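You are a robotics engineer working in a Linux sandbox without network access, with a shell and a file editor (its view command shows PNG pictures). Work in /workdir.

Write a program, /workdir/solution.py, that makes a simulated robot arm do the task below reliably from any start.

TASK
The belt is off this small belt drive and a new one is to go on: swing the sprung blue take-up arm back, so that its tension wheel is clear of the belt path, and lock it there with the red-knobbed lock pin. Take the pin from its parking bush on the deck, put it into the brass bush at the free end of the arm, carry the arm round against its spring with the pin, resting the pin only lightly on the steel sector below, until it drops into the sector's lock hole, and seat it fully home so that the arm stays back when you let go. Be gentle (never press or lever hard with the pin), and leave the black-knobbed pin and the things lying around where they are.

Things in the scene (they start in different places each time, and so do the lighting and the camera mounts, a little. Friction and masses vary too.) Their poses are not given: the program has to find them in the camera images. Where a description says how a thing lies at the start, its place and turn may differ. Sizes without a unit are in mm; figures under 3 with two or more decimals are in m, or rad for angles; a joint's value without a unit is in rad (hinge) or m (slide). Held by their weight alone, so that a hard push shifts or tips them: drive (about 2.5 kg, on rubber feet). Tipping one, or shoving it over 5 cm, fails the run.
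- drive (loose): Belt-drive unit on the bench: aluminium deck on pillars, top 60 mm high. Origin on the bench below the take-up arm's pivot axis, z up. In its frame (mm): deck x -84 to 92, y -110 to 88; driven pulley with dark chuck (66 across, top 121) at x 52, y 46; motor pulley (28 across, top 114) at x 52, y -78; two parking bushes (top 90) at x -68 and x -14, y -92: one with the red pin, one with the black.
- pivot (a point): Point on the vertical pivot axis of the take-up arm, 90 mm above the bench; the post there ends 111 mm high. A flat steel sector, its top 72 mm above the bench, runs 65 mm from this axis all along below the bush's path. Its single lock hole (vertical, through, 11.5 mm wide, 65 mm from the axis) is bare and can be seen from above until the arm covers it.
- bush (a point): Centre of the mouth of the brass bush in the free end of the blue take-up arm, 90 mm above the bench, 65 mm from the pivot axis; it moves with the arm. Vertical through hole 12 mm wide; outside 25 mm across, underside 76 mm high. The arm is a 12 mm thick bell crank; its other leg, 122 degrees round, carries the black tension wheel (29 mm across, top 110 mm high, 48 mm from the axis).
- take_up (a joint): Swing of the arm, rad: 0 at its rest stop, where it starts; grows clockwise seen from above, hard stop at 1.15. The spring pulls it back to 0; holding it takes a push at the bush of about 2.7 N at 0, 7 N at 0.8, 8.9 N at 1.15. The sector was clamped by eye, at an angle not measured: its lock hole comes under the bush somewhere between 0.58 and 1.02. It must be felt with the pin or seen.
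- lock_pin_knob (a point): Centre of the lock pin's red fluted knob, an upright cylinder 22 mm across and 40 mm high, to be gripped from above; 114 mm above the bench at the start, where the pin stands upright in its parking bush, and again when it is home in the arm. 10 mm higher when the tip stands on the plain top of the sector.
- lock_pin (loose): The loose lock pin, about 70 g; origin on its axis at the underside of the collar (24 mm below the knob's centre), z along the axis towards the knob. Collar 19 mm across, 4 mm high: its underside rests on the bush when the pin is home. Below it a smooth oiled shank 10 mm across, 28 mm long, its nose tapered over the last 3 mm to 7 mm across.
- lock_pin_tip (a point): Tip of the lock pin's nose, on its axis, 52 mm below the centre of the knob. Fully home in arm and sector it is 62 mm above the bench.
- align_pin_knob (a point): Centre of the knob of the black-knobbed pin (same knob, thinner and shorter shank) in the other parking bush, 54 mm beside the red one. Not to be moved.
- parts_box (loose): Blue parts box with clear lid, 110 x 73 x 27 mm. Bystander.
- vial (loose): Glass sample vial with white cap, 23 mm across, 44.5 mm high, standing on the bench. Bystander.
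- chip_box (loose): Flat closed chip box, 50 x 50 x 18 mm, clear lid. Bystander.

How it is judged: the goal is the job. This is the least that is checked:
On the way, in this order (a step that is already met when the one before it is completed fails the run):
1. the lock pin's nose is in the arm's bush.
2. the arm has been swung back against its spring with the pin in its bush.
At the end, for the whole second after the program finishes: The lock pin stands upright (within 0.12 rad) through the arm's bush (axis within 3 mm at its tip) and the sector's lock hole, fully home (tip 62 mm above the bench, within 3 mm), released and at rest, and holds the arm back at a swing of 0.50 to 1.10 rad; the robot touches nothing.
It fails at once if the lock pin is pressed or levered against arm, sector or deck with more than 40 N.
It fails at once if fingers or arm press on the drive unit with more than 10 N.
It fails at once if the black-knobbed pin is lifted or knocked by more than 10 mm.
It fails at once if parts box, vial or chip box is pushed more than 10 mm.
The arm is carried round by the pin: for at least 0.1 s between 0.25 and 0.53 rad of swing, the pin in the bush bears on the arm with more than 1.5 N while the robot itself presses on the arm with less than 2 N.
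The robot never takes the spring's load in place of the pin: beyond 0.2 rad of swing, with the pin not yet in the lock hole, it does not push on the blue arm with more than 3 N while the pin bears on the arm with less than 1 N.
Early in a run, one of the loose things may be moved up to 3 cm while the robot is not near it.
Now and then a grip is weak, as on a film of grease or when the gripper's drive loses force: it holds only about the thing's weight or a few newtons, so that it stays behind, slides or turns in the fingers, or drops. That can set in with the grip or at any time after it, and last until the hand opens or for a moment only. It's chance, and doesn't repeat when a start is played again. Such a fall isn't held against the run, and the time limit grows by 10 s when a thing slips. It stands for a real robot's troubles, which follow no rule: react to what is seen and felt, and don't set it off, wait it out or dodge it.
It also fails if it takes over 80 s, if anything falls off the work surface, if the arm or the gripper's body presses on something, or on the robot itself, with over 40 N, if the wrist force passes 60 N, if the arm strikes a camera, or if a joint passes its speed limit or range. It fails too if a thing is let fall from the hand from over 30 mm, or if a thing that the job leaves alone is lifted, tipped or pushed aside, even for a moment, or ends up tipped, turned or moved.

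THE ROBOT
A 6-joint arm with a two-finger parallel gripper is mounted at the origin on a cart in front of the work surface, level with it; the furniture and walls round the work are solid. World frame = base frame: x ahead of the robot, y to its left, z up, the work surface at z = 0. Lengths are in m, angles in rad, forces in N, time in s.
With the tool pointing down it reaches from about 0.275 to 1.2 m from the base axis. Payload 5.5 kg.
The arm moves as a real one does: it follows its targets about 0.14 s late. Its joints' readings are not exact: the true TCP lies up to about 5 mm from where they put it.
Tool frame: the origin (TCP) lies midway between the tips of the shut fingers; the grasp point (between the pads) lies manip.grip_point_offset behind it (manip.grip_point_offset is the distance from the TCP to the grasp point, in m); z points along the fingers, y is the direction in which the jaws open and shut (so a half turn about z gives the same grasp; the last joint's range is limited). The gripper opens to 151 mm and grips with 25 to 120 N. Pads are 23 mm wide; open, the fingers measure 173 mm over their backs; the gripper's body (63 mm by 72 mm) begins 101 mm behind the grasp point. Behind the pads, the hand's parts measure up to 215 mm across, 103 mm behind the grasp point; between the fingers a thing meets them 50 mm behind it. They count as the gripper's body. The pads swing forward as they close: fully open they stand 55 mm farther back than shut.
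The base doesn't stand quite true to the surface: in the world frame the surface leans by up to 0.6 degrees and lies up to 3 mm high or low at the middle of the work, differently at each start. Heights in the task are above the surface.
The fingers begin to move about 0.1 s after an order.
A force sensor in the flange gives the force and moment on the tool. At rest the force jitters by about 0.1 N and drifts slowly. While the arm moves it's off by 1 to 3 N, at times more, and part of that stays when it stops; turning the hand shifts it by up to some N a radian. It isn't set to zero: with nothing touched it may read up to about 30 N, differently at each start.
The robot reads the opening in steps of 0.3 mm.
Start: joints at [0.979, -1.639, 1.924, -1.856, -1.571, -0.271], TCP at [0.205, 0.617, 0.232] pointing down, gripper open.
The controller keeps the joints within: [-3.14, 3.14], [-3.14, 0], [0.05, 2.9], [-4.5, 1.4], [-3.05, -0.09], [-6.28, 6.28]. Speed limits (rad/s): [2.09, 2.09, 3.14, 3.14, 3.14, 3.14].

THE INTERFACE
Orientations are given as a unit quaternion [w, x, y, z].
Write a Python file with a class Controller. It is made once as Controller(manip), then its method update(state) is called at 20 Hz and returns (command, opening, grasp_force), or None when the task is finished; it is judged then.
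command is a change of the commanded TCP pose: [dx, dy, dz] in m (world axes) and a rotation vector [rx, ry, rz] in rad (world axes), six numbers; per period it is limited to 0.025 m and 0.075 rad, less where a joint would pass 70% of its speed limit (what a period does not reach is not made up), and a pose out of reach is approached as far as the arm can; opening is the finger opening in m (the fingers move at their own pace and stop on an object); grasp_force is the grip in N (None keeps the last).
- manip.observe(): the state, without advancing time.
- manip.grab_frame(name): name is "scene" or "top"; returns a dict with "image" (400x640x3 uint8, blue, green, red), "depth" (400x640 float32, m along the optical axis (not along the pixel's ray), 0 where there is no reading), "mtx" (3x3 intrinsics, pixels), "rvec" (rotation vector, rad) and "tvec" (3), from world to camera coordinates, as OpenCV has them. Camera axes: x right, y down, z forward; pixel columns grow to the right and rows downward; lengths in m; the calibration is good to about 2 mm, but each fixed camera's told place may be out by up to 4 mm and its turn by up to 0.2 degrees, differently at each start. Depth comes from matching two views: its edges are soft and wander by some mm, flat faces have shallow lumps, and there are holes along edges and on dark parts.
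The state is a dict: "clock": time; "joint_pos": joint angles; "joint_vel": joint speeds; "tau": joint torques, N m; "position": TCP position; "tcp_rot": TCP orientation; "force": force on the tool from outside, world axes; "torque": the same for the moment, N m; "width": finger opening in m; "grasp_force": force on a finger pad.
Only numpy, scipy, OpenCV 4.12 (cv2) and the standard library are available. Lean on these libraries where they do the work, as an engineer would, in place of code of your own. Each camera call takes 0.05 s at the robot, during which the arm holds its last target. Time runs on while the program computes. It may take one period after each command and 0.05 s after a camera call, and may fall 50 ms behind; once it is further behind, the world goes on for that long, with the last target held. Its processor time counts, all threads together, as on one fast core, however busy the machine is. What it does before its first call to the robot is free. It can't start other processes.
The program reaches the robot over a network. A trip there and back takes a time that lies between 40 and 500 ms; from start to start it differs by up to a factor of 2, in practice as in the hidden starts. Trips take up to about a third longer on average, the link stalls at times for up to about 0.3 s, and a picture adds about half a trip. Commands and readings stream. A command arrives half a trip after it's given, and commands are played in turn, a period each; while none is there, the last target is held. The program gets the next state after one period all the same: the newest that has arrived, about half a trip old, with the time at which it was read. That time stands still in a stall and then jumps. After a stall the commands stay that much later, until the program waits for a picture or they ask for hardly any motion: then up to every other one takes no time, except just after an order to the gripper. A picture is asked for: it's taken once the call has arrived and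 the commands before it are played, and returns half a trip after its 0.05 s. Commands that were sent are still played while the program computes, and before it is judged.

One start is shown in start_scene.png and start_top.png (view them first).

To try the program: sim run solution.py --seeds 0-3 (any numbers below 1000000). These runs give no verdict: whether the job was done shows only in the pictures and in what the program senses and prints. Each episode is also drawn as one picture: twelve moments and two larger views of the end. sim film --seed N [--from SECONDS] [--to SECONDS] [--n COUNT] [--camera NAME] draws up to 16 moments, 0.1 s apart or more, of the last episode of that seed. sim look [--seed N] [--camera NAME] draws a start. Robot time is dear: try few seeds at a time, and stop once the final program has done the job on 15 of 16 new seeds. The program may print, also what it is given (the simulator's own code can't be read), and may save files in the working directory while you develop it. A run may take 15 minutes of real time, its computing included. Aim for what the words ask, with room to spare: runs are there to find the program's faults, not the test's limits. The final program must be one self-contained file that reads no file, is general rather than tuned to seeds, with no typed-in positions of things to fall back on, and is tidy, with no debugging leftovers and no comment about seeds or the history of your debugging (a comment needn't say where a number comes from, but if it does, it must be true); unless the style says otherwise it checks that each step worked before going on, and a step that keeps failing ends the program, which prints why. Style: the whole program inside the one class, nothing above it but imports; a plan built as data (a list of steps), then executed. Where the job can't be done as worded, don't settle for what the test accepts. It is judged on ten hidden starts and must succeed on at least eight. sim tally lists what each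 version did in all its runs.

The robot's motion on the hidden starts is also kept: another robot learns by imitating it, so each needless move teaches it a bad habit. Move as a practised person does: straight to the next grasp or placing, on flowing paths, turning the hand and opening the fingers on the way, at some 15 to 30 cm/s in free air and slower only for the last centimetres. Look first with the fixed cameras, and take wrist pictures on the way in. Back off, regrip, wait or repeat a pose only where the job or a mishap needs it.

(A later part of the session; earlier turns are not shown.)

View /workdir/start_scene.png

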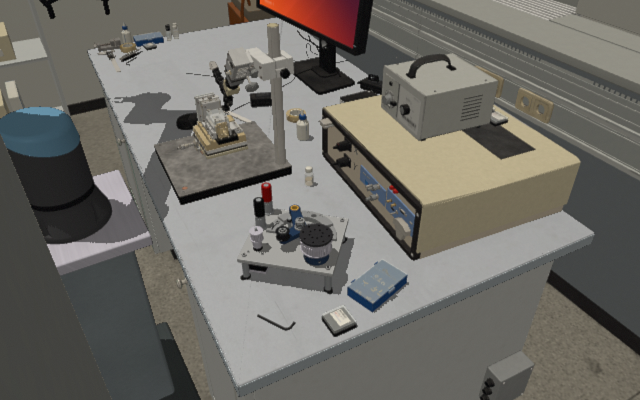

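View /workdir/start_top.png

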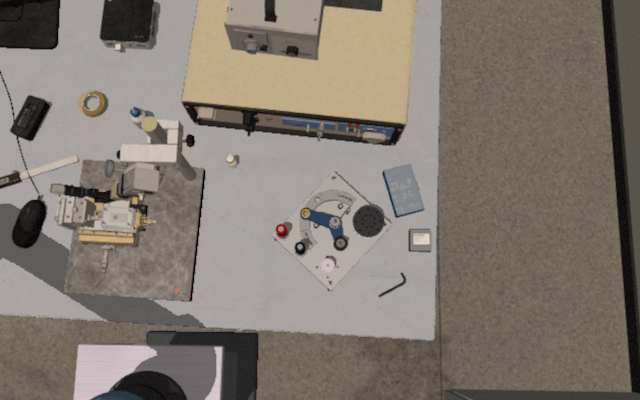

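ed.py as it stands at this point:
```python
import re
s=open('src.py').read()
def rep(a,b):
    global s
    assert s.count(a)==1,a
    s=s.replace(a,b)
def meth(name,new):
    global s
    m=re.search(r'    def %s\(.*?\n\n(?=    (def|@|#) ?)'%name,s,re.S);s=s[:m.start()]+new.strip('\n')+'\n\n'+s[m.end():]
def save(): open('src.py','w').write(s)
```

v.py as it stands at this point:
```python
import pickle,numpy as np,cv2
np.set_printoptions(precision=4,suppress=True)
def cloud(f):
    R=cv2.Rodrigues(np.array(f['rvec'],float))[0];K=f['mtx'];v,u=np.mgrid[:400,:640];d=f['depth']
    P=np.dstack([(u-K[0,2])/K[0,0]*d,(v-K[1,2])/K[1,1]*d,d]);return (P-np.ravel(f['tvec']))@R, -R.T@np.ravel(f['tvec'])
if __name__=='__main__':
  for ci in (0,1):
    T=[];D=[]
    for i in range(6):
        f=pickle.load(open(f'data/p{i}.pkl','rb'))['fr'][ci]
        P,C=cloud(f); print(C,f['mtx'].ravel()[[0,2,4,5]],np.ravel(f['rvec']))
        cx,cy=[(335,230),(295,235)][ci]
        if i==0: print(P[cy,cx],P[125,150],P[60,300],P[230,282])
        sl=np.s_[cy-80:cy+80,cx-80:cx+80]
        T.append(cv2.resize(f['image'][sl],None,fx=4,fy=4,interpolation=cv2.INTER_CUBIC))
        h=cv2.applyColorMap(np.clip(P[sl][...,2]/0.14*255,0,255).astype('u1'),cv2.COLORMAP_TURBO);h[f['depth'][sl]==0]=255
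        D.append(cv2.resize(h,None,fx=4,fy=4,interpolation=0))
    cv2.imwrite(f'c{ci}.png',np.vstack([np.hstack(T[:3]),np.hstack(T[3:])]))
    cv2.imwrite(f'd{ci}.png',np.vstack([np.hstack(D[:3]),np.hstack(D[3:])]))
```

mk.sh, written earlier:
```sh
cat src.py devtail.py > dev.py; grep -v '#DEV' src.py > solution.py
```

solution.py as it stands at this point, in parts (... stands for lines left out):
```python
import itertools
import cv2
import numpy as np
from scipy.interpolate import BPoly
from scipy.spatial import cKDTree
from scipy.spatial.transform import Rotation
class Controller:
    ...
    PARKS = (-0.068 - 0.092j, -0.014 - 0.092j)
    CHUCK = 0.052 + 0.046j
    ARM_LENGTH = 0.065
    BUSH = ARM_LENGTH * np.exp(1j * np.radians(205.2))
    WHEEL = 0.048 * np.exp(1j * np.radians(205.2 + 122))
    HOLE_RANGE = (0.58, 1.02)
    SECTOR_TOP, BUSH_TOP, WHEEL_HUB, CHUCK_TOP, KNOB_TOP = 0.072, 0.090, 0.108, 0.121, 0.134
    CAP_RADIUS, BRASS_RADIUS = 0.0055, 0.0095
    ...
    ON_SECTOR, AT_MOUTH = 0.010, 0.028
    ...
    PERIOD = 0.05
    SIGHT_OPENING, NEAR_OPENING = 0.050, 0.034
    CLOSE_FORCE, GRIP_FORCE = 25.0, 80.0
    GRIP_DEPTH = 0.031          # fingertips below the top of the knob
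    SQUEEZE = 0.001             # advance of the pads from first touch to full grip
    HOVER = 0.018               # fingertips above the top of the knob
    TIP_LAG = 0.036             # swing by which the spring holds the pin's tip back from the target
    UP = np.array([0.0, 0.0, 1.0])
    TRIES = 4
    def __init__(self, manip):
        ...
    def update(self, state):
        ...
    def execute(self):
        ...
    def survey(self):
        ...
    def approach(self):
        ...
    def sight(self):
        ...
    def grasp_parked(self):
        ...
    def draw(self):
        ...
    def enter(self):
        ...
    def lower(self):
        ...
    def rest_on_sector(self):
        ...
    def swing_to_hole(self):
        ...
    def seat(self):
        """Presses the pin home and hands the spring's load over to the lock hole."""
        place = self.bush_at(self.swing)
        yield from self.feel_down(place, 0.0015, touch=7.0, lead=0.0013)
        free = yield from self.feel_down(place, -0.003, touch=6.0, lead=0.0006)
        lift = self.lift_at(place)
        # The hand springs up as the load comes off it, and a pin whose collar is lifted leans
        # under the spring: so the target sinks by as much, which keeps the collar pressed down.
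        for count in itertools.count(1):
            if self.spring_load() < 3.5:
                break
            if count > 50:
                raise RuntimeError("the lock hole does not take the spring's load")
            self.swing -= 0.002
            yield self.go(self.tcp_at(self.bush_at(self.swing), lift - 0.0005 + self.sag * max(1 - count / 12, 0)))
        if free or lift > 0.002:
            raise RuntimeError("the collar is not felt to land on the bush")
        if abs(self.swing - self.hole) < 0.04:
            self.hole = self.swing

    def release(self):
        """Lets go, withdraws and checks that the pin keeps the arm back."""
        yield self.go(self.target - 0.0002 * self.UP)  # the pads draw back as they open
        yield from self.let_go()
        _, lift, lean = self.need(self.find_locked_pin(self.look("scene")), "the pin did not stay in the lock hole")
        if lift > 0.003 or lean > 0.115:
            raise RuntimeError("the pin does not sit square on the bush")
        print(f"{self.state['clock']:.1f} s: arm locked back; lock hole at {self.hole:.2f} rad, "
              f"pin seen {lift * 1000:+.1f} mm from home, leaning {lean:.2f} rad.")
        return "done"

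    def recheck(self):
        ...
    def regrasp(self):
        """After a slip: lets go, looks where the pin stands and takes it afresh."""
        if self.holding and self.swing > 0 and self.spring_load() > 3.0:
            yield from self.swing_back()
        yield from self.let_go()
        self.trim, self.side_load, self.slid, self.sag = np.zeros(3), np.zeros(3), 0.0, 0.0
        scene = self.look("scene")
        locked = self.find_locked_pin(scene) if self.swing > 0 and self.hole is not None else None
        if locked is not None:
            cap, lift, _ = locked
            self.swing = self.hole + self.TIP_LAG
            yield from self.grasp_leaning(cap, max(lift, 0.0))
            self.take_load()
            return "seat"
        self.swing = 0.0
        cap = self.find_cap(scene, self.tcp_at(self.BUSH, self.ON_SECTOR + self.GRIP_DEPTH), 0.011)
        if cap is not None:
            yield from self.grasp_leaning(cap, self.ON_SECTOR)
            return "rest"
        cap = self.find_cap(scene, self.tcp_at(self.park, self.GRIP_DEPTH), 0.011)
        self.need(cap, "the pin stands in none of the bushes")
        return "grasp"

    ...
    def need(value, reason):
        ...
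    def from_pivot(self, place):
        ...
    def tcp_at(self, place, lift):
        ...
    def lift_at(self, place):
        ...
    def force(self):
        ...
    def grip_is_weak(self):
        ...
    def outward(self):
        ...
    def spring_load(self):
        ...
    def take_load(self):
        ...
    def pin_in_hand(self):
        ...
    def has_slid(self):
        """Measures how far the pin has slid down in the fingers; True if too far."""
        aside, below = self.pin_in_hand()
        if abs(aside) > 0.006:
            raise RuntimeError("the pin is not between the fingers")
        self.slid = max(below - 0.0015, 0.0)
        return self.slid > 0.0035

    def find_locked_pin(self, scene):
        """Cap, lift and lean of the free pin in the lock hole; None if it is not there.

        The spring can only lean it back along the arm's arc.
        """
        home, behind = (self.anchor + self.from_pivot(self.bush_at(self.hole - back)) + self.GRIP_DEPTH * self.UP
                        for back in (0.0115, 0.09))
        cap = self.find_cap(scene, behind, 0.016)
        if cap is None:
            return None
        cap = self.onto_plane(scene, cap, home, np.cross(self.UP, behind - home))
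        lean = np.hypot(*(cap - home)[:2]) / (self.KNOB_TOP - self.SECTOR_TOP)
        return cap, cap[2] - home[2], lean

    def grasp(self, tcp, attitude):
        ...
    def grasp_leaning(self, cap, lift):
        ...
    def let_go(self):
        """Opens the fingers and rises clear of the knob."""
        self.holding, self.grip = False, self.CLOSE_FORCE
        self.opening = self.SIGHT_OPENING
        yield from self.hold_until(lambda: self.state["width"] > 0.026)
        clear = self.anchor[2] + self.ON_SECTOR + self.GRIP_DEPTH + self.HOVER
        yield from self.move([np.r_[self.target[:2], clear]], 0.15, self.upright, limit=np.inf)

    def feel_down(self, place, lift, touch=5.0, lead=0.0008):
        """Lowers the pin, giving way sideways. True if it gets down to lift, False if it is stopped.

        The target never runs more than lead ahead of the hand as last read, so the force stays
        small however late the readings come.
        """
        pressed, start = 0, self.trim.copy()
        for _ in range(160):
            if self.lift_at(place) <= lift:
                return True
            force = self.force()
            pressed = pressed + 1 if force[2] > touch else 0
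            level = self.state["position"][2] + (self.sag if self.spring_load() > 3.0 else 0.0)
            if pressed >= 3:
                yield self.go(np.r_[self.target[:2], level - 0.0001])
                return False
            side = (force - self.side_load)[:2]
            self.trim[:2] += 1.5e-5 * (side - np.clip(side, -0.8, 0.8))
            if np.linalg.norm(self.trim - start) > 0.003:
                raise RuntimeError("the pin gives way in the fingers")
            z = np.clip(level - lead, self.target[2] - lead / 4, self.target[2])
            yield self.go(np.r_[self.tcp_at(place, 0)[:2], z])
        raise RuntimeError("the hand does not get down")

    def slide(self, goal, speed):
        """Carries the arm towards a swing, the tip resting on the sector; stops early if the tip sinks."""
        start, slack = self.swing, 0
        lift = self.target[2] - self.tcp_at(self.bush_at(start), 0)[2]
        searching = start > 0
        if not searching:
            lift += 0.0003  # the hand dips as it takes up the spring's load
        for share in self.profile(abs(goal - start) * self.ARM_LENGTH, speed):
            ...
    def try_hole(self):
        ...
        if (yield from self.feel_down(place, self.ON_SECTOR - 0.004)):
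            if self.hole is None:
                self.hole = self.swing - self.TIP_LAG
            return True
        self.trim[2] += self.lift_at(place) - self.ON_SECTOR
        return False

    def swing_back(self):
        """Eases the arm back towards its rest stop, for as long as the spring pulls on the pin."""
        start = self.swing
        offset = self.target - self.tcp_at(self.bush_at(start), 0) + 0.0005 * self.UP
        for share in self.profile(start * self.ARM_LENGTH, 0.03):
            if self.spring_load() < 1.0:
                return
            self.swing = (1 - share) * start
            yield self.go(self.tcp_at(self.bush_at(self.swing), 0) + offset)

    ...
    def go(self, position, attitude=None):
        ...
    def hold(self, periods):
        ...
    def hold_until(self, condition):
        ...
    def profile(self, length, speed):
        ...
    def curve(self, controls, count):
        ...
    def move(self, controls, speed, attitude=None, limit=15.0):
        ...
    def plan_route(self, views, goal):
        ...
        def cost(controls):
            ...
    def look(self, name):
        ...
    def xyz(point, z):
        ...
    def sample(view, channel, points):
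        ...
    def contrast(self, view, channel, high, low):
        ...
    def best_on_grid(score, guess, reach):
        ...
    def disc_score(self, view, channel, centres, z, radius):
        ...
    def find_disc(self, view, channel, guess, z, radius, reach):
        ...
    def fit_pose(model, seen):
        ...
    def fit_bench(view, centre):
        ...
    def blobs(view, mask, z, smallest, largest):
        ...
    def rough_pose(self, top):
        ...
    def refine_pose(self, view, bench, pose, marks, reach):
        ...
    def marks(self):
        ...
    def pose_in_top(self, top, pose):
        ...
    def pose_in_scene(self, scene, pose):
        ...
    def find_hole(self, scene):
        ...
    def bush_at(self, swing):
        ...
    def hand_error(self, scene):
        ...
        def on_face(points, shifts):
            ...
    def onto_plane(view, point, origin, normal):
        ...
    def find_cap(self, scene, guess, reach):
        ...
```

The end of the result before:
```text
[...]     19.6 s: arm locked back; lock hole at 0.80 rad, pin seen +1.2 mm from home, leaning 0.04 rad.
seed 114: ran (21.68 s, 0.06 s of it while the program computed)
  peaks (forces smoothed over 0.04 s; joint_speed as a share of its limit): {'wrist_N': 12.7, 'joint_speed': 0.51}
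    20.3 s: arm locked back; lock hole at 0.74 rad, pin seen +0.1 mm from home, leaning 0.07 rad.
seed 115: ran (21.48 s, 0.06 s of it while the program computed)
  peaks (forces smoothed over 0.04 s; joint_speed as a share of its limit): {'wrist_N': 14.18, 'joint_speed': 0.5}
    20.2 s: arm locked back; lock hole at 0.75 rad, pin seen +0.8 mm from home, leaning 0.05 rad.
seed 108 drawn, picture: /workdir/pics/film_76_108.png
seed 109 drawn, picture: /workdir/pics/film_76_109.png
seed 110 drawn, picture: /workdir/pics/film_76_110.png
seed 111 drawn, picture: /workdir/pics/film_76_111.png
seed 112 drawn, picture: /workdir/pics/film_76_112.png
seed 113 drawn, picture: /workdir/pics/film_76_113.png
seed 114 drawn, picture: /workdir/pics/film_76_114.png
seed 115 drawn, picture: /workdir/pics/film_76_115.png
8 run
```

```bash
cd /workdir; cp pics/film_76_112.png f112.png; sim run dev.py --seeds 110,112 | grep -v -e printed
```

View /workdir/f112.png

```text
seed 110: ran (26.68 s, 0.12 s of it while the program computed)
  peaks (forces smoothed over 0.04 s; joint_speed as a share of its limit): {'wrist_N': 10.69, 'joint_speed': 0.52}
    id 13378
     0.3 survey (0.459-0.333j) -124.101 (-0.014-0.092j) 0.844 6.1606
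     4.7 cap 8.6594 [0.08 0.18 0.  ]
     4.7 sight 8.9175 [ 2.59  7.39 17.65]
     6.1 grasp 0.0208 19.2029 [-0.95  1.6  10.01]
     6.9 cap 8.1193 [-2.42 -0.06 -0.  ]
     6.9 in hand [-0.04  1.51]
     9.4 cap 7.5786 [-8.64 -0.88 -0.  ]
     9.4 in hand [-0.2   5.33]
    10.0 s: lower failed: the pin is loose in the fingers
     11.3 cap 8.0823 [ 0.42 -1.05 -0.  ]
     12.6 grasp 0.0205 24.5274 [-0.51  0.55  3.81]
     14.1 sector 9.6577 [-0.  0.  1.]
     16.4 over hole 0.88 10.3929 7.683 [-0.05 -0.04  0.66]
     20.2 seat False 0.5813 [ 0.3  -0.05  0.66]
     22.3 cap 7.7816 [0.68 0.58 0.  ]
     22.3 locked lift, lean 0.593 0.0737
    22.3 s: arm locked back; lock hole at 0.85 rad, pin seen +0.6 mm from home, leaning 0.07 rad.
    back dir [ 0.56 -0.83 -0.  ]
      t 22.5 [ 2.45 -4.96 -0.  ] slope -0.059
    INSPECT swing 0.807 0.821 cap z 134.8 cap-hole(rad,back) (-0.4+4.9j) tilt/hole 0.067 tilt/bush 0.056 drive moved [0.45 0.57]
    {'survey': 0.1, 'approach': 2.7, 'sight': 0.4, 'grasp': 1.2, 'draw': 10.2, 'enter': 2.1, 'lower': 0.7, 'regrasp': 3.9, 'rest': 3.9, 'swing': 10.6, 'seat': 10.7, 'release': 8.1, 'inspect': 2.9}
seed 112: ran (28.89 s, 0.11 s of it while the program computed)
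  peaks (forces smoothed over 0.04 s; joint_speed as a share of its limit): {'wrist_N': 12.69, 'joint_speed': 0.49}
    id 22972
     0.2 survey (0.432-0.311j) -154.1562 (-0.014-0.092j) 0.984 6.4894
     4.6 cap 8.4217 [ 0.04 -0.45 -0.  ]
     4.6 sight 8.2945 [-5.27  1.64 13.11]
     6.0 grasp 0.0205 24.5025 [-0.53  0.7   4.05]
     6.9 cap 8.0763 [-1.15 -0.18 -0.  ]
     6.9 in hand [-0.18  0.73]
    7.7 s: draw failed: the pin is loose in the fingers
     9.1 cap 0.0 [-16.91  -7.22  -0.  ]
     9.1 cap 8.4507 [-0.04 -0.63 -0.  ]
     10.3 grasp 0.0205 24.7817 [-1.59  1.57  6.83]
     11.2 cap 7.8156 [-2.15  0.    0.  ]
     11.2 in hand [0.01 1.38]
     13.7 cap 7.3871 [ 0.19 -0.07 -0.  ]
     13.7 in hand [-0.09 -0.12]
     15.7 sector 9.8569 [ 0. -0.  1.]
     18.4 over hole 1.02 10.3695 8.4484 [-0.03 -0.01  0.86]
     22.1 seat False 0.4044 [ 0.33 -0.01  0.86]
     24.6 cap 7.2182 [ 1.26 -0.08 -0.  ]
     24.6 locked lift, lean 0.5414 0.0905
    24.6 s: arm locked back; lock hole at 0.97 rad, pin seen +0.5 mm from home, leaning 0.09 rad.
    back dir [ 0.96 -0.3  -0.  ]
      t 24.7 [ 5.42 -2.61 -0.  ] slope -0.047
    INSPECT swing 0.920 0.936 cap z 134.6 cap-hole(rad,back) (-0.3+7j) tilt/hole 0.101 tilt/bush 0.082 drive moved [0.63 0.28]
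    {'survey': 0.2, 'approach': 2.5, 'sight': 0.5, 'grasp': 1.9, 'draw': 7.2, 'regrasp': 1.7, 'enter': 2.1, 'lower': 1.0, 'rest': 4.8, 'swing': 10.0, 'seat': 12.7, 'release': 7.7, 'inspect': 2.3}
seed 110 drawn, picture: /workdir/pics/film_78_110.png
seed 112 drawn, picture: /workdir/pics/film_78_112.png
2 run
```

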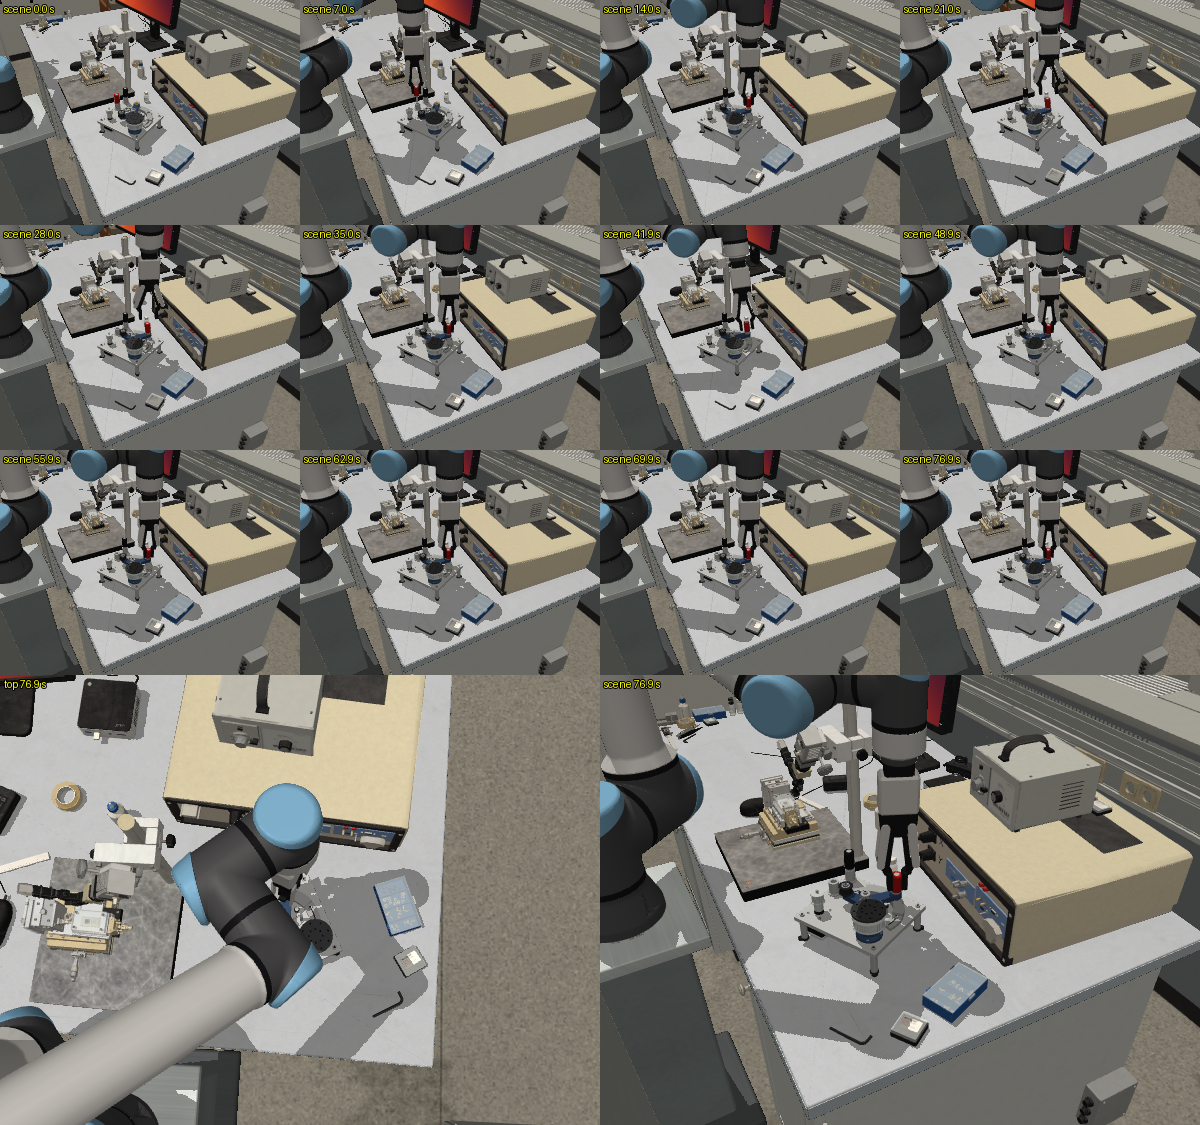

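```bash
cd /workdir; awk '$2>21.5 && $2<23.8 && NR%2' runs/22972.txt; echo;  awk '$2>18.3 && $2<20.4 && NR%3==0' runs/14087.txt; echo; awk '$2>18.3 && $2<20.4 && NR%3==0' runs/23709.txt
```

```text
seat    21.57 |   16.37   63.23    2.34 |   17.24   63.09    2.82 |   8.3   0.0   2.1 | w 17.5 g 81 sw 1.020
seat    21.68 |   16.38   63.24    2.19 |   17.24   63.09    2.39 |   8.7   0.1   1.8 | w 17.5 g 81 sw 1.020
seat    21.77 |   16.38   63.24    2.02 |   17.20   63.13    2.24 |   8.5  -0.8   3.5 | w 17.5 g 82 sw 1.020
seat    21.88 |   16.38   63.24    1.97 |   17.16   63.16    2.19 |   8.4  -1.3   4.8 | w 17.5 g 82 sw 1.020
seat    21.95 |   16.38   63.24    1.90 |   17.11   63.20    2.12 |   8.4  -2.1   6.3 | w 17.5 g 82 sw 1.020
seat    22.07 |   16.38   63.24    2.35 |   17.06   63.25    2.07 |   8.2  -2.5   7.1 | w 17.5 g 82 sw 1.020
seat    22.16 |   16.63   63.17    1.87 |   17.03   63.27    2.05 |   8.1  -2.6   7.8 | w 17.5 g 82 sw 1.016
seat    22.27 |   16.88   63.11    1.81 |   17.06   63.24    2.12 |   7.9  -1.8   5.3 | w 17.5 g 82 sw 1.012
seat    22.38 |   17.13   63.04    1.75 |   17.16   63.24    2.05 |   7.8  -2.3   7.4 | w 17.5 g 82 sw 1.008
seat    22.47 |   17.38   62.97    1.68 |   17.32   63.22    2.02 |   7.5  -2.8   8.1 | w 17.5 g 82 sw 1.004
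seat    22.57 |   17.63   62.90    1.62 |   17.54   63.19    1.99 |   7.5  -2.6   8.5 | w 17.5 g 82 sw 1.000
seat    22.67 |   17.88   62.83    1.56 |   17.74   63.17    1.97 |   7.5  -2.6   9.1 | w 17.5 g 82 sw 0.996
seat    22.77 |   18.13   62.76    1.56 |   17.98   63.12    1.95 |   7.4  -2.5   9.6 | w 17.5 g 82 sw 0.992
seat    22.88 |   18.38   62.69    1.56 |   18.20   63.08    1.92 |   7.0  -2.7  10.3 | w 17.5 g 82 sw 0.988
seat    22.98 |   18.63   62.61    1.56 |   18.41   63.04    1.93 |   6.3  -2.8   9.9 | w 17.5 g 82 sw 0.984
seat    23.07 |   18.88   62.54    1.55 |   18.59   63.00    1.94 |   5.6  -1.9   9.2 | w 17.5 g 82 sw 0.980
seat    23.17 |   19.13   62.46    1.55 |   18.74   62.96    1.95 |   4.8  -1.7   8.1 | w 17.5 g 82 sw 0.976
seat    23.27 |   19.38   62.39    1.55 |   18.93   62.92    1.97 |   3.7  -1.0   7.2 | w 17.5 g 82 sw 0.972
release 23.38 |   19.38   62.39    1.35 |   19.09   62.88    1.98 |   2.9  -0.5   6.6 | w 17.5 g 82 sw 0.972
release 23.48 |   19.38   62.39    1.35 |   19.24   62.85    1.98 |   1.9  -0.3   6.4 | w 17.5 g 82 sw 0.972
release 23.57 |   19.38   62.39    1.35 |   19.36   62.74    1.78 |   1.3   1.3  -1.5 | w 21.4 g 8 sw 0.972
release 23.68 |   19.38   62.39    2.03 |   19.39   62.39    1.39 |  -0.3  -0.1  -0.2 | w 37.3 g 0 sw 0.972
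release 23.77 |   19.38   62.39    6.53 |   19.38   62.38    1.37 |  -0.1   0.2  -0.1 | w 49.9 g 0 sw 0.972

seat    18.42 |   23.44   61.18    1.56 |   24.14   61.17    1.80 |   8.1  -2.3   6.5 | w 17.5 g 82 sw 1.000
seat    18.54 |   23.68   61.09    1.57 |   24.13   61.19    1.76 |   8.0  -2.7   7.7 | w 17.5 g 82 sw 0.996
seat    18.72 |   24.04   60.94    1.48 |   24.15   61.14    1.89 |   8.0  -1.2   3.5 | w 17.5 g 82 sw 0.990
seat    18.87 |   24.40   60.80    1.39 |   24.26   61.11    1.82 |   7.8  -1.7   5.6 | w 17.5 g 82 sw 0.984
seat    19.02 |   24.77   60.65    1.29 |   24.67   61.03    1.72 |   7.3  -2.7   7.8 | w 17.5 g 82 sw 0.978
seat    19.18 |   25.13   60.51    1.26 |   25.07   60.92    1.67 |   6.9  -2.7   9.0 | w 17.5 g 82 sw 0.972
seat    19.32 |   25.49   60.36    1.26 |   25.39   60.82    1.65 |   7.0  -2.7   9.3 | w 17.5 g 82 sw 0.966
seat    19.47 |   25.84   60.20    1.26 |   25.73   60.70    1.65 |   7.1  -2.9   9.0 | w 17.5 g 82 sw 0.960
seat    19.62 |   26.20   60.05    1.26 |   26.01   60.59    1.66 |   5.9  -2.0   8.4 | w 17.5 g 82 sw 0.954
seat    19.77 |   26.56   59.89    1.26 |   26.25   60.51    1.68 |   4.8  -0.9   7.0 | w 17.5 g 82 sw 0.948
release 19.92 |   26.80   59.79    1.06 |   26.49   60.42    1.70 |   3.2   0.2   5.8 | w 17.5 g 82 sw 0.944
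release 20.03 |   26.80   59.79    1.06 |   26.68   60.35    1.72 |   2.1   1.0   4.6 | w 17.5 g 82 sw 0.944
release 20.23 |   26.80   59.79    1.13 |   26.83   59.90    1.21 |  -0.1   0.3  -0.5 | w 27.9 g 0 sw 0.944
release 20.34 |   26.80   59.79    6.26 |   26.80   59.78    1.07 |   0.1   0.2  -0.4 | w 46.6 g 0 sw 0.944

seat    18.44 |   52.99   38.22    1.91 |   53.52   37.84    1.90 |   6.0  -5.2   6.3 | w 17.8 g 82 sw 0.872
seat    18.60 |   53.14   38.01    1.90 |   53.49   37.88    1.88 |   5.9  -5.4   7.1 | w 17.8 g 82 sw 0.868
seat    18.75 |   53.37   37.69    1.75 |   53.51   37.85    1.95 |   5.7  -5.1   5.0 | w 17.8 g 82 sw 0.862
seat    18.90 |   53.59   37.37    1.60 |   53.61   37.74    1.87 |   5.5  -4.8   7.0 | w 17.8 g 82 sw 0.856
seat    19.05 |   53.81   37.05    1.45 |   53.77   37.55    1.82 |   5.6  -4.8   7.9 | w 17.8 g 82 sw 0.850
seat    19.12 |   54.03   36.72    1.40 |   53.86   37.44    1.80 |   5.4  -4.7   8.1 | w 17.8 g 82 sw 0.844
seat    19.35 |   54.25   36.40    1.40 |   54.12   37.11    1.74 |   5.8  -4.5   9.8 | w 17.8 g 83 sw 0.838
seat    19.50 |   54.46   36.07    1.40 |   54.34   36.80    1.73 |   5.5  -4.3   9.7 | w 17.8 g 83 sw 0.832
seat    19.64 |   54.67   35.75    1.40 |   54.55   36.50    1.73 |   5.3  -4.0   9.7 | w 17.8 g 83 sw 0.826
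seat    19.81 |   54.89   35.42    1.40 |   54.73   36.27    1.77 |   4.4  -1.6   7.1 | w 17.8 g 82 sw 0.820
release 19.95 |   54.89   35.42    1.20 |   54.87   36.09    1.79 |   3.5   0.1   4.9 | w 17.8 g 82 sw 0.820
release 20.09 |   54.89   35.42    1.20 |   54.96   35.99    1.77 |   2.7   0.9   5.6 | w 17.8 g 82 sw 0.820
release 20.24 |   54.89   35.42    1.88 |   54.91   35.42    1.23 |  -0.1   0.1  -0.2 | w 37.3 g 0 sw 0.820
release 20.39 |   54.89   35.42   10.71 |   54.89   35.42    1.22 |  -0.2   0.1  -0.3 | w 49.9 g 0 sw 0.820
```

```bash
cd /workdir; python3 - <<'E'
import ed
from ed import *
s=ed.s
a=s.index("        # The hand springs up as");b=s.index("        if free or lift")
rep(s[a:b],"        yield from self.hand_over(lift)\n")
rep('''    def swing_back(''','''    def hand_over(self, lift):
        """Eases back until the lock hole bears the spring's load, with the collar pressed flat on the bush.

        A pin whose collar is lifted or askew leans under the spring. So the target sinks as the hand's
        sag lessens, and the hand tips by as much as the load has turned the knob between the pads.
        """
        across = self.upright.apply([1, 0, 0])
        tip = 0.005 * (self.side_load @ across) * np.cross(across, self.UP)
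        lever = (self.KNOB_TOP - self.GRIP_DEPTH - self.SECTOR_TOP) * self.UP
        for count in range(1, 51):
            if self.spring_load() < 3.5:
                return
            share = min(count / 12, 1)
            tipped = Rotation.from_rotvec(share * tip)
            self.swing -= 0.002
            tcp = self.tcp_at(self.bush_at(self.swing), lift - 0.0005 + (1 - share) * self.sag)
            yield self.go(tcp + tipped.apply(lever) - lever, tipped * self.upright)
        raise RuntimeError("the lock hole does not take the spring's load")

    def swing_back(''')
rep('''        cap = self.onto_plane(scene, cap, home, np.cross(self.UP, behind - home))
''','''        # The point on the line of sight that best agrees with the arc and, by weight, with home height.
        normals = np.array([np.cross(self.UP, behind - home) / np.linalg.norm(behind - home), weight * self.UP])
        ray = cap - scene["eye"]
        cap = cap + ray * np.linalg.lstsq((normals @ ray)[:, None], normals @ (home - cap), rcond=None)[0]
''')
rep("def find_locked_pin(self, scene)","def find_locked_pin(self, scene, weight)")
rep('''        _, lift, lean = self.need(self.find_locked_pin(self.look("scene")), "the pin did not stay in the lock hole")''','''        locked = self.find_locked_pin(self.look("scene"), weight=0.8)
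        _, lift, lean = self.need(locked, "the pin did not stay in the lock hole")''')
rep("self.find_locked_pin(scene) if","self.find_locked_pin(scene, weight=0.4) if")
meth('feel_down','''
    def feel_down(self, place, lift, touch=5.0, lead=0.0008):
        """Lowers the pin, giving way sideways. True if it gets down to lift, False if it is stopped.

        The target runs only a short lead ahead of the hand as last read, so the force stays small
        however late the readings come. The lead grows slowly for as long as the hand stands still.
        """
        pressed, still, height, start = 0, 0, np.inf, self.trim.copy()
        for _ in range(120):
            if self.lift_at(place) <= lift:
                return True
            force = self.force()
            pressed = pressed + 1 if force[2] > touch else 0
            still = still + 1 if self.state["position"][2] > height - 3e-5 else 0
            height = self.state["position"][2]
            level = height + (self.sag if self.spring_load() > 3.0 else 0.0)
            if pressed >= 3:
                yield self.go(np.r_[self.target[:2], level - 0.0001])
                return False
            side = (force - self.side_load)[:2]
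            self.trim[:2] += 1.5e-5 * (side - np.clip(side, -0.8, 0.8))
            if np.linalg.norm(self.trim - start) > 0.003:
                raise RuntimeError("the pin gives way in the fingers")
            z = np.clip(level - lead - 1.5e-5 * still, self.target[2] - lead / 4, self.target[2])
            yield self.go(np.r_[self.tcp_at(place, 0)[:2], z])
        raise RuntimeError("the hand does not get down")
''')
save()
E
sh mk.sh; sim run dev.py --seeds 112,11,5,1 | grep -v -e printed -e drawn -e ' cap [0-9]' -e 'in hand' -e sight -e grasp\ ;  (cat dev.py; echo "FAULTS={'22972':'l_seat','692':'l_seat'}"; cat fault.py) > devf.py; sim run devf.py --seeds 112,2 | grep -v -e drawn -e ' cap [0-9]' -e peaks -e printed
```

```text
seed 112: ran (49.32 s, 0.05 s of it while the program computed)
  peaks (forces smoothed over 0.04 s; joint_speed as a share of its limit): {'wrist_N': 12.38, 'joint_speed': 0.48}
    id 22972
     0.2 survey (0.432-0.311j) -154.1562 (-0.014-0.092j) 0.984 6.4894
     11.2 sector 9.9011 [-0.01 -0.    1.  ]
     13.8 over hole 1.02 10.3485 8.1401 [-0.03 -0.01  0.9 ]
     18.1 seat False 0.4206 [ 0.07 -0.01  0.9 ]
     20.7 locked lift, lean 0.3967 0.1582
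    20.7 s: release failed: the pin does not sit square on the bush
     21.6 locked lift, lean 0.7019 0.1583
     25.8 seat False -0.6262 [-0.25  0.14  1.  ]
     27.8 locked lift, lean 0.1487 0.1502
    27.8 s: release failed: the pin does not sit square on the bush
     28.7 locked lift, lean 0.27 0.1477
     34.7 seat False -0.8532 [-0.06  0.73  1.  ]
     36.4 locked lift, lean 0.0489 0.1781
    36.4 s: release failed: the pin does not sit square on the bush
     37.3 locked lift, lean 0.0909 0.1772
     43.0 seat False -1.1182 [-0.1   0.36  1.  ]
     45.0 locked lift, lean 0.1984 0.2076
    45.0 s: release failed: the pin does not sit square on the bush
    Giving up: the arm is not locked back.
    back dir [ 0.96 -0.27 -0.  ]
      t 45.1 [11.54 -3.99 -0.  ] slope -0.079
    INSPECT swing 0.914 0.925 cap z 127.6 cap-hole(rad,back) (7.7+13.1j) tilt/hole 0.233 tilt/bush 0.219 drive moved [0.63 0.28]
seed 11: ran (25.47 s, 0.07 s of it while the program computed)
  peaks (forces smoothed over 0.04 s; joint_speed as a share of its limit): {'wrist_N': 11.94, 'joint_speed': 0.53}
    id 14087
     0.3 survey (0.466-0.307j) -153.787 (-0.068-0.092j) 0.964 6.0861
     11.4 sector 10.0636 [ 0.05 -0.01  1.  ]
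     14.0 over hole 1.0 10.4755 8.5555 [ 0.05 -0.01  1.06]
     18.4 seat False 0.5176 [ 0.45 -0.03  1.06]
     21.1 locked lift, lean 1.1234 0.1022
    21.1 s: arm locked back; lock hole at 0.95 rad, pin seen +1.1 mm from home, leaning 0.10 rad.
    back dir [ 0.91 -0.41 -0.  ]
      t 21.2 [ 6.7  -2.71 -0.  ] slope -0.047
    INSPECT swing 0.887 0.900 cap z 133.4 cap-hole(rad,back) (0.9+8.6j) tilt/hole 0.128 tilt/bush 0.104 drive moved [0.57 0.  ]
seed 5: ran (25.7 s, 0.11 s of it while the program computed)
  peaks (forces smoothed over 0.04 s; joint_speed as a share of its limit): {'wrist_N': 12.05, 'joint_speed': 0.48}
    id 4237
     0.5 survey (0.458-0.362j) -142.2023 (-0.068-0.092j) 0.996 7.7567
     11.6 sector 10.1784 [ 0.03 -0.    1.  ]
     14.3 over hole 1.032 10.5722 8.7517 [ 0.02 -0.    1.18]
     18.8 seat False 0.6233 [ 0.46 -0.    1.18]
     21.2 locked lift, lean 1.199 0.0708
    21.2 s: arm locked back; lock hole at 0.98 rad, pin seen +1.2 mm from home, leaning 0.07 rad.
    back dir [ 0.85 -0.53 -0.  ]
      t 21.4 [ 4.71 -2.67 -0.  ] slope -0.036
    INSPECT swing 0.931 0.949 cap z 134.0 cap-hole(rad,back) (1+6.7j) tilt/hole 0.097 tilt/bush 0.078 drive moved [0.28 0.2 ]
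seed 1: ran (27.22 s)
  peaks (forces smoothed over 0.04 s; joint_speed as a share of its limit): {'wrist_N': 14.41, 'joint_speed': 0.48}
    id 2759
     0.3 survey (0.494-0.282j) -111.7463 (-0.014-0.092j) 0.88 5.8932
    9.9 s: lower failed: the pin is loose in the fingers
     13.8 sector 9.7088 [-0.02  0.    1.  ]
     16.3 over hole 0.916 10.4429 8.425 [-0.02  0.03  0.71]
     20.1 seat False 0.627 [0.24 0.03 0.71]
     22.9 locked lift, lean -0.4588 0.0405
    22.9 s: arm locked back; lock hole at 0.86 rad, pin seen -0.5 mm from home, leaning 0.04 rad.
    back dir [ 0.4  -0.92 -0.  ]
      t 23.1 [-0.98 -3.49 -0.  ] slope -0.032
    INSPECT swing 0.833 0.840 cap z 133.8 cap-hole(rad,back) (-0.2+2.8j) tilt/hole 0.033 tilt/bush 0.030 drive moved [0.6  0.85]
4 run
seed 112: ran (52.31 s, 0.13 s of it while the program computed)
    id 22972
    FAULT l_seat
     0.2 survey (0.432-0.311j) -154.1562 (-0.014-0.092j) 0.984 6.4894
     4.7 sight 8.2638 [-5.59  1.64 12.93]
     6.1 grasp 0.0205 24.486 [-0.94  0.76  4.24]
     7.0 in hand [-0.03  0.97]
     9.5 in hand [-0.09 -0.12]
     11.4 sector 9.904 [-0.  0.  1.]
     14.0 over hole 1.02 10.3519 8.4053 [-0.02  0.    0.9 ]
    18.8 s: seat failed: the pin gives way in the fingers
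     20.2 locked lift, lean 4.9224 0.2027
     21.6 grasp 0.0205 25.8643 [ 1.22 -0.38  1.41]
     24.1 seat False 0.8817 [-0.34 -0.75  1.  ]
     25.5 locked lift, lean 0.7059 0.163
    25.5 s: release failed: the pin does not sit square on the bush
     26.4 locked lift, lean 1.3462 0.1492
     27.7 grasp 0.0205 25.4159 [-0.47  0.97  2.77]
     30.7 seat False 0.023 [-0.34  0.19  1.  ]
     32.8 locked lift, lean 0.0983 0.1741
    32.8 s: release failed: the pin does not sit square on the bush
     33.7 locked lift, lean 0.1882 0.1722
     35.1 grasp 0.0205 25.8254 [0.25 1.25 5.27]
     37.8 seat False -0.8921 [-0.29  0.13  1.  ]
     40.4 locked lift, lean 0.7 0.2337
    40.4 s: release failed: the pin does not sit square on the bush
     41.3 locked lift, lean 1.3165 0.2206
     42.7 grasp 0.0208 17.9026 [0.99 1.23 4.8 ]
     45.9 seat False -0.3935 [-0.19  0.02  1.  ]
     48.0 locked lift, lean 0.1987 0.1851
    48.0 s: release failed: the pin does not sit square on the bush
    Giving up: the arm is not locked back.
    back dir [ 0.97 -0.26 -0.  ]
      t 48.1 [10.51 -3.36 -0.  ] slope -0.032
    INSPECT swing 0.919 0.935 cap z 135.1 cap-hole(rad,back) (-0.3+11.8j) tilt/hole 0.179 tilt/bush 0.124 drive moved [0.63 0.28]
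    {'survey': 0.2, 'approach': 2.7, 'sight': 0.6, 'grasp': 1.1, 'draw': 4.4, 'enter': 2.0, 'lower': 0.7, 'rest': 4.6, 'swing': 9.5, 'seat': 11.4, 'regrasp': 7.9, 'release': 6.8, 'inspect': 2.3}
seed 2: ran (40.12 s, 0.05 s of it while the program computed)
    id 692
    FAULT l_seat
     0.4 survey (0.45-0.318j) -119.5595 (-0.068-0.092j) 0.948 6.3511
     4.9 sight 8.646 [-1.62 -2.23 18.4 ]
     6.2 grasp 0.0205 24.7105 [-1.79  2.04  7.52]
     7.1 in hand [-0.08  1.81]
     9.8 in hand [-0.01  0.27]
     11.8 sector 10.0476 [0.06 0.   1.  ]
     14.4 over hole 0.984 10.3683 8.1354 [0.06 0.01 1.05]
    20.9 s: seat failed: the pin gives way in the fingers
     22.7 locked lift, lean 3.0774 0.2017
     24.1 grasp 0.0208 18.9339 [2.2  0.6  4.01]
     28.0 seat True -3.036 [-0.1  -1.89  1.  ]
    28.2 s: seat failed: the collar is not felt to land on the bush
     30.1 locked lift, lean 2.1856 0.1688
     31.7 grasp 0.0205 24.8174 [1.13 0.61 0.95]
     33.5 seat False 1.0254 [-0.13  0.14  1.  ]
     35.7 locked lift, lean 0.61 0.0557
    35.7 s: arm locked back; lock hole at 0.95 rad, pin seen +0.6 mm from home, leaning 0.06 rad.
    back dir [ 0.6 -0.8 -0. ]
      t 35.9 [ 2.07 -3.42 -0.  ] slope -0.073
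    INSPECT swing 0.903 0.913 cap z 134.3 cap-hole(rad,back) (0.5+5.2j) tilt/hole 0.073 tilt/bush 0.048 drive moved [0.4  0.63]
    {'survey': 0.1, 'approach': 2.2, 'sight': 0.6, 'grasp': 1.2, 'draw': 8.0, 'enter': 1.9, 'lower': 1.2, 'rest': 4.6, 'swing': 11.1, 'seat': 13.4, 'regrasp': 6.3, 'release': 7.9, 'inspect': 4.5}
2 run
```

```bash
cd /workdir; sed -i 's/\* np.cross(across, self.UP)/* np.cross(self.UP, across)/' src.py
sh mk.sh; sim run dev.py --seeds 112,11,5,1 | grep -v -e printed -e drawn -e ' cap [0-9]' -e 'in hand' -e sight -e grasp\  -e survey -e sector -e peaks
```

```text
seed 112: ran (24.74 s, 0.05 s of it while the program computed)
    id 22972
     13.8 over hole 1.02 10.3338 8.0557 [-0.03 -0.    0.88]
     17.8 seat False 0.3821 [-0.03 -0.    0.88]
     20.4 locked lift, lean 0.112 0.0864
    20.4 s: arm locked back; lock hole at 0.97 rad, pin seen +0.1 mm from home, leaning 0.09 rad.
    back dir [ 0.95 -0.3  -0.  ]
      t 20.6 [ 4.75 -2.12 -0.  ] slope -0.056
    INSPECT swing 0.924 0.943 cap z 134.7 cap-hole(rad,back) (-0.3+6.1j) tilt/hole 0.086 tilt/bush 0.073 drive moved [0.45 0.28]
seed 11: ran (25.57 s)
    id 14087
     14.0 over hole 1.0 10.4589 8.6662 [ 0.03 -0.    1.07]
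     18.5 seat False 0.5285 [ 0.39 -0.07  1.07]
     21.2 locked lift, lean 0.8706 0.0717
    21.2 s: arm locked back; lock hole at 0.95 rad, pin seen +0.9 mm from home, leaning 0.07 rad.
    back dir [ 0.91 -0.41 -0.  ]
      t 21.3 [ 4.55 -2.08 -0.  ] slope -0.035
    INSPECT swing 0.891 0.894 cap z 133.5 cap-hole(rad,back) (0.6+6.5j) tilt/hole 0.093 tilt/bush 0.060 drive moved [0.2 0. ]
seed 5: ran (25.81 s, 0.1 s of it while the program computed)
    id 4237
     14.3 over hole 1.032 10.5758 8.7851 [ 0.03 -0.    1.18]
     18.8 seat False 0.6233 [ 0.46 -0.    1.18]
     21.4 locked lift, lean 1.0747 0.054
    21.4 s: arm locked back; lock hole at 0.98 rad, pin seen +1.1 mm from home, leaning 0.05 rad.
    back dir [ 0.85 -0.53 -0.  ]
      t 21.5 [ 3.18 -2.17 -0.  ] slope -0.038
    INSPECT swing 0.933 0.945 cap z 134.3 cap-hole(rad,back) (0.6+4.8j) tilt/hole 0.066 tilt/bush 0.044 drive moved [0.28 0.  ]
seed 1: ran (24.37 s)
    id 2759
     13.6 over hole 0.916 10.4431 8.121 [0.   0.03 1.12]
     17.3 seat False 0.6409 [0.12 0.07 1.12]
     20.1 locked lift, lean -0.3085 0.0439
    20.1 s: arm locked back; lock hole at 0.86 rad, pin seen -0.3 mm from home, leaning 0.04 rad.
    back dir [ 0.4  -0.92 -0.  ]
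      t 20.2 [-0.08 -3.42 -0.  ] slope -0.040
    INSPECT swing 0.833 0.840 cap z 133.9 cap-hole(rad,back) (0.1+2.9j) tilt/hole 0.034 tilt/bush 0.031 drive moved [0.6  0.85]
4 run
```

```bash
cd /workdir; sed 's/self.target - 0.0002 \* self.UP/self.target - 0.0006 * self.UP/' dev.py > devA.py; sed 's/tip = 0.005/tip = 0.009/' dev.py > devB.py; for v in A B; do echo == $v; sim run dev$v.py --seeds 112,11 | grep -e '^seed.*ran' -e failed -e INSPECT -e 'arm locked' -e "'seat'"; awk '$1=="release"' runs/22972.txt | head -9; done
```

```text
== A
seed 112: ran (24.99 s, 0.05 s of it while the program computed)
    20.7 s: arm locked back; lock hole at 0.97 rad, pin seen +0.2 mm from home, leaning 0.08 rad.
    INSPECT swing 0.926 0.943 cap z 134.8 cap-hole(rad,back) (-0.3+6j) tilt/hole 0.085 tilt/bush 0.073 drive moved [0.45 0.28]
    {'survey': 0.2, 'approach': 2.3, 'sight': 0.5, 'grasp': 1.9, 'draw': 4.3, 'enter': 2.0, 'lower': 0.9, 'rest': 4.8, 'swing': 9.8, 'seat': 13.6, 'release': 13.6, 'inspect': 2.9}
seed 11: ran (25.56 s, 0.05 s of it while the program computed)
    21.2 s: arm locked back; lock hole at 0.94 rad, pin seen +1.0 mm from home, leaning 0.06 rad.
    INSPECT swing 0.894 0.902 cap z 134.2 cap-hole(rad,back) (0.6+4.8j) tilt/hole 0.065 tilt/bush 0.037 drive moved [0.2 0. ]
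    {'survey': 0.2, 'approach': 3.2, 'sight': 0.6, 'grasp': 1.3, 'draw': 9.2, 'enter': 2.2, 'lower': 1.5, 'rest': 5.5, 'swing': 9.9, 'seat': 14.0, 'release': 11.1, 'inspect': 3.0}
release 19.35 |   20.67   62.11    0.99 |   20.15   62.70    2.10 |   2.6  -1.6   8.8 | w 17.5 g 82 sw 0.970
release 19.39 |   20.67   62.11    0.99 |   20.18   62.69    2.10 |   2.6  -1.7   8.5 | w 17.5 g 82 sw 0.970
release 19.44 |   20.67   62.11    0.99 |   20.25   62.68    2.11 |   2.1  -1.3   8.4 | w 17.5 g 82 sw 0.970
release 19.49 |   20.67   62.11    0.99 |   20.36   62.66    2.12 |   1.6  -1.2   8.0 | w 17.5 g 82 sw 0.970
release 19.53 |   20.67   62.11    0.99 |   20.43   62.66    2.08 |   1.6  -1.3   9.7 | w 17.5 g 82 sw 0.970
release 19.60 |   20.67   62.11    0.99 |   20.44   62.71    1.99 |   1.6  -3.1  13.1 | w 17.5 g 82 sw 0.970
release 19.65 |   20.67   62.11    0.99 |   20.63   62.48    1.58 |  -0.6   0.1  -0.5 | w 23.8 g 0 sw 0.970
release 19.69 |   20.67   62.11    1.06 |   20.66   62.21    1.24 |  -0.8  -0.1  -0.1 | w 30.4 g 0 sw 0.970
release 19.74 |   20.67   62.11    1.67 |   20.68   62.12    1.07 |  -0.6   0.0  -0.1 | w 38.6 g 0 sw 0.970
== B
seed 112: ran (24.99 s, 0.06 s of it while the program computed)
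    20.7 s: arm locked back; lock hole at 0.97 rad, pin seen +0.4 mm from home, leaning 0.08 rad.
    INSPECT swing 0.922 0.941 cap z 134.8 cap-hole(rad,back) (0.3+6j) tilt/hole 0.084 tilt/bush 0.074 drive moved [0.45 0.28]
    {'survey': 0.2, 'approach': 2.5, 'sight': 0.5, 'grasp': 1.9, 'draw': 4.3, 'enter': 2.0, 'lower': 0.9, 'rest': 4.8, 'swing': 9.8, 'seat': 16.2, 'release': 12.2, 'inspect': 2.9}
seed 11: ran (25.65 s, 0.06 s of it while the program computed)
    21.3 s: arm locked back; lock hole at 0.94 rad, pin seen +1.9 mm from home, leaning 0.05 rad.
    INSPECT swing 0.890 0.898 cap z 134.1 cap-hole(rad,back) (1.7+4.9j) tilt/hole 0.072 tilt/bush 0.051 drive moved [0.2 0. ]
    {'survey': 0.2, 'approach': 3.2, 'sight': 0.6, 'grasp': 1.3, 'draw': 9.1, 'enter': 2.2, 'lower': 1.5, 'rest': 5.5, 'swing': 9.9, 'seat': 17.3, 'release': 13.3, 'inspect': 2.7}
release 19.35 |   21.92   62.00    1.33 |   21.28   62.70    2.23 |   2.3  -2.7  11.7 | w 17.5 g 83 sw 0.966
release 19.39 |   21.92   62.00    1.33 |   21.31   62.70    2.24 |   2.3  -2.8  11.4 | w 17.5 g 83 sw 0.966
release 19.44 |   21.92   62.00    1.33 |   21.38   62.68    2.24 |   1.7  -2.5  11.3 | w 17.5 g 83 sw 0.966
release 19.49 |   21.92   62.00    1.33 |   21.50   62.66    2.26 |   1.3  -2.3  10.8 | w 17.5 g 83 sw 0.966
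release 19.53 |   21.92   62.00    1.33 |   21.57   62.65    2.25 |   1.1  -1.9  11.0 | w 17.5 g 83 sw 0.966
release 19.60 |   21.92   62.00    1.33 |   21.62   62.65    2.23 |   0.7  -2.4  11.7 | w 17.5 g 83 sw 0.966
release 19.65 |   21.92   62.00    1.33 |   21.84   62.41    1.87 |  -0.8   0.2  -0.5 | w 23.8 g 0 sw 0.966
release 19.69 |   21.92   62.00    1.40 |   21.89   62.12    1.54 |  -0.9  -0.1  -0.2 | w 30.4 g 0 sw 0.966
release 19.74 |   21.92   62.00    2.01 |   21.92   62.02    1.40 |  -0.8   0.0  -0.2 | w 38.6 g 0 sw 0.966
```

```bash
cd /workdir; sed -i 's/self.target - 0.0002 \* self.UP/self.target - 0.0005 * self.UP/' src.py; sh mk.sh; (cat dev.py; echo "FAULTS={'22972':'l_seat'}"; cat fault.py) > devf.py; sim run devf.py --seeds 112 | grep -e '^seed.*ran' -e failed -e INSPECT -e 'arm locked' -e Giving; sim run solution.py --seeds 200-215 | grep -v -e printed
```

```text
seed 112: ran (31.28 s, 0.11 s of it while the program computed)
    18.7 s: seat failed: the pin gives way in the fingers
    26.8 s: arm locked back; lock hole at 1.00 rad, pin seen +0.5 mm from home, leaning 0.08 rad.
    INSPECT swing 0.926 0.947 cap z 135.3 cap-hole(rad,back) (-0.1+5.8j) tilt/hole 0.082 tilt/bush 0.036 drive moved [0.63 0.28]
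seed 200: ran (20.47 s, 0.06 s of it while the program computed)
  peaks (forces smoothed over 0.04 s; joint_speed as a share of its limit): {'wrist_N': 12.52, 'joint_speed': 0.48}
    19.1 s: arm locked back; lock hole at 0.71 rad, pin seen +0.3 mm from home, leaning 0.05 rad.
seed 201: ran (21.77 s, 0.06 s of it while the program computed)
  peaks (forces smoothed over 0.04 s; joint_speed as a share of its limit): {'wrist_N': 14.01, 'joint_speed': 0.52}
    20.4 s: arm locked back; lock hole at 0.72 rad, pin seen -0.4 mm from home, leaning 0.03 rad.
seed 202: ran (21.87 s, 0.05 s of it while the program computed)
  peaks (forces smoothed over 0.04 s; joint_speed as a share of its limit): {'wrist_N': 13.6, 'joint_speed': 0.49}
    20.5 s: arm locked back; lock hole at 0.87 rad, pin seen +0.2 mm from home, leaning 0.06 rad.
seed 203: ran (21.96 s, 0.06 s of it while the program computed)
  peaks (forces smoothed over 0.04 s; joint_speed as a share of its limit): {'wrist_N': 13.88, 'joint_speed': 0.47}
    20.6 s: arm locked back; lock hole at 0.82 rad, pin seen +0.9 mm from home, leaning 0.04 rad.
seed 204: ran (22.59 s)
  peaks (forces smoothed over 0.04 s; joint_speed as a share of its limit): {'wrist_N': 15.4, 'joint_speed': 0.5}
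    21.3 s: arm locked back; lock hole at 1.00 rad, pin seen +0.3 mm from home, leaning 0.05 rad.
seed 205: ran (27.37 s, 0.07 s of it while the program computed)
  peaks (forces smoothed over 0.04 s; joint_speed as a share of its limit): {'wrist_N': 16.28, 'joint_speed': 0.48}
    7.1 s: draw failed: the pin is loose in the fingers
    26.0 s: arm locked back; lock hole at 0.97 rad, pin seen +0.6 mm from home, leaning 0.07 rad.
seed 206: ran (21.82 s, 0.11 s of it while the program computed)
  peaks (forces smoothed over 0.04 s; joint_speed as a share of its limit): {'wrist_N': 12.67, 'joint_speed': 0.49}
    20.5 s: arm locked back; lock hole at 0.62 rad, pin seen -0.2 mm from home, leaning 0.04 rad.
seed 207: ran (22.77 s, 0.05 s of it while the program computed)
  peaks (forces smoothed over 0.04 s; joint_speed as a share of its limit): {'wrist_N': 15.28, 'joint_speed': 0.47}
    21.4 s: arm locked back; lock hole at 0.91 rad, pin seen +0.1 mm from home, leaning 0.06 rad.
seed 208: ran (20.43 s, 0.06 s of it while the program computed)
  peaks (forces smoothed over 0.04 s; joint_speed as a share of its limit): {'wrist_N': 12.24, 'joint_speed': 0.57}
    19.1 s: arm locked back; lock hole at 0.60 rad, pin seen +0.2 mm from home, leaning 0.05 rad.
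seed 209: ran (22.23 s, 0.06 s of it while the program computed)
  peaks (forces smoothed over 0.04 s; joint_speed as a share of its limit): {'wrist_N': 14.4, 'joint_speed': 0.51}
    20.9 s: arm locked back; lock hole at 0.74 rad, pin seen +0.9 mm from home, leaning 0.04 rad.
seed 210: ran (21.63 s, 0.12 s of it while the program computed)
  peaks (forces smoothed over 0.04 s; joint_speed as a share of its limit): {'wrist_N': 11.76, 'joint_speed': 0.52}
    20.3 s: arm locked back; lock hole at 0.65 rad, pin seen -0.0 mm from home, leaning 0.03 rad.
seed 211: ran (37.33 s, 0.05 s of it while the program computed)
  peaks (forces smoothed over 0.04 s; joint_speed as a share of its limit): {'wrist_N': 20.8, 'joint_speed': 0.48}
    16.1 s: swing failed: the arm does not move freely
    36.0 s: arm locked back; lock hole at 0.85 rad, pin seen +1.0 mm from home, leaning 0.05 rad.
seed 212: ran (22.14 s, 0.11 s of it while the program computed)
  peaks (forces smoothed over 0.04 s; joint_speed as a share of its limit): {'wrist_N': 15.58, 'joint_speed': 0.51}
    20.8 s: arm locked back; lock hole at 0.99 rad, pin seen -0.3 mm from home, leaning 0.06 rad.
seed 213: ran (22.28 s, 0.06 s of it while the program computed)
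  peaks (forces smoothed over 0.04 s; joint_speed as a share of its limit): {'wrist_N': 15.06, 'joint_speed': 0.48}
    20.9 s: arm locked back; lock hole at 0.84 rad, pin seen -0.4 mm from home, leaning 0.05 rad.
seed 214: ran (25.38 s, 0.05 s of it while the program computed)
  peaks (forces smoothed over 0.04 s; joint_speed as a share of its limit): {'wrist_N': 12.85, 'joint_speed': 0.48}
    7.7 s: draw failed: the pin is loose in the fingers
    24.1 s: arm locked back; lock hole at 0.80 rad, pin seen -0.4 mm from home, leaning 0.05 rad.
seed 215: ran (40.18 s, 0.05 s of it while the program computed)
  peaks (forces smoothed over 0.04 s; joint_speed as a share of its limit): {'wrist_N': 21.7, 'joint_speed': 0.5}
    16.2 s: swing failed: the arm does not move freely
    38.9 s: arm locked back; lock hole at 0.96 rad, pin seen +0.9 mm from home, leaning 0.05 rad.
seed 200 drawn, picture: /workdir/pics/film_109_200.png
seed 201 drawn, picture: /workdir/pics/film_109_201.png
seed 202 drawn, picture: /workdir/pics/film_109_202.png
seed 203 drawn, picture: /workdir/pics/film_109_203.png
seed 204 drawn, picture: /workdir/pics/film_109_204.png
seed 205 drawn, picture: /workdir/pics/film_109_205.png
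seed 206 drawn, picture: /workdir/pics/film_109_206.png
seed 207 drawn, picture: /workdir/pics/film_109_207.png
seed 208 drawn, picture: /workdir/pics/film_109_208.png
seed 209 drawn, picture: /workdir/pics/film_109_209.png
seed 210 drawn, picture: /workdir/pics/film_109_210.png
seed 211 drawn, picture: /workdir/pics/film_109_211.png
seed 212 drawn, picture: /workdir/pics/film_109_212.png
seed 213 drawn, picture: /workdir/pics/film_109_213.png
seed 214 drawn, picture: /workdir/pics/film_109_214.png
seed 215 drawn, picture: /workdir/pics/film_109_215.png
16 run
```

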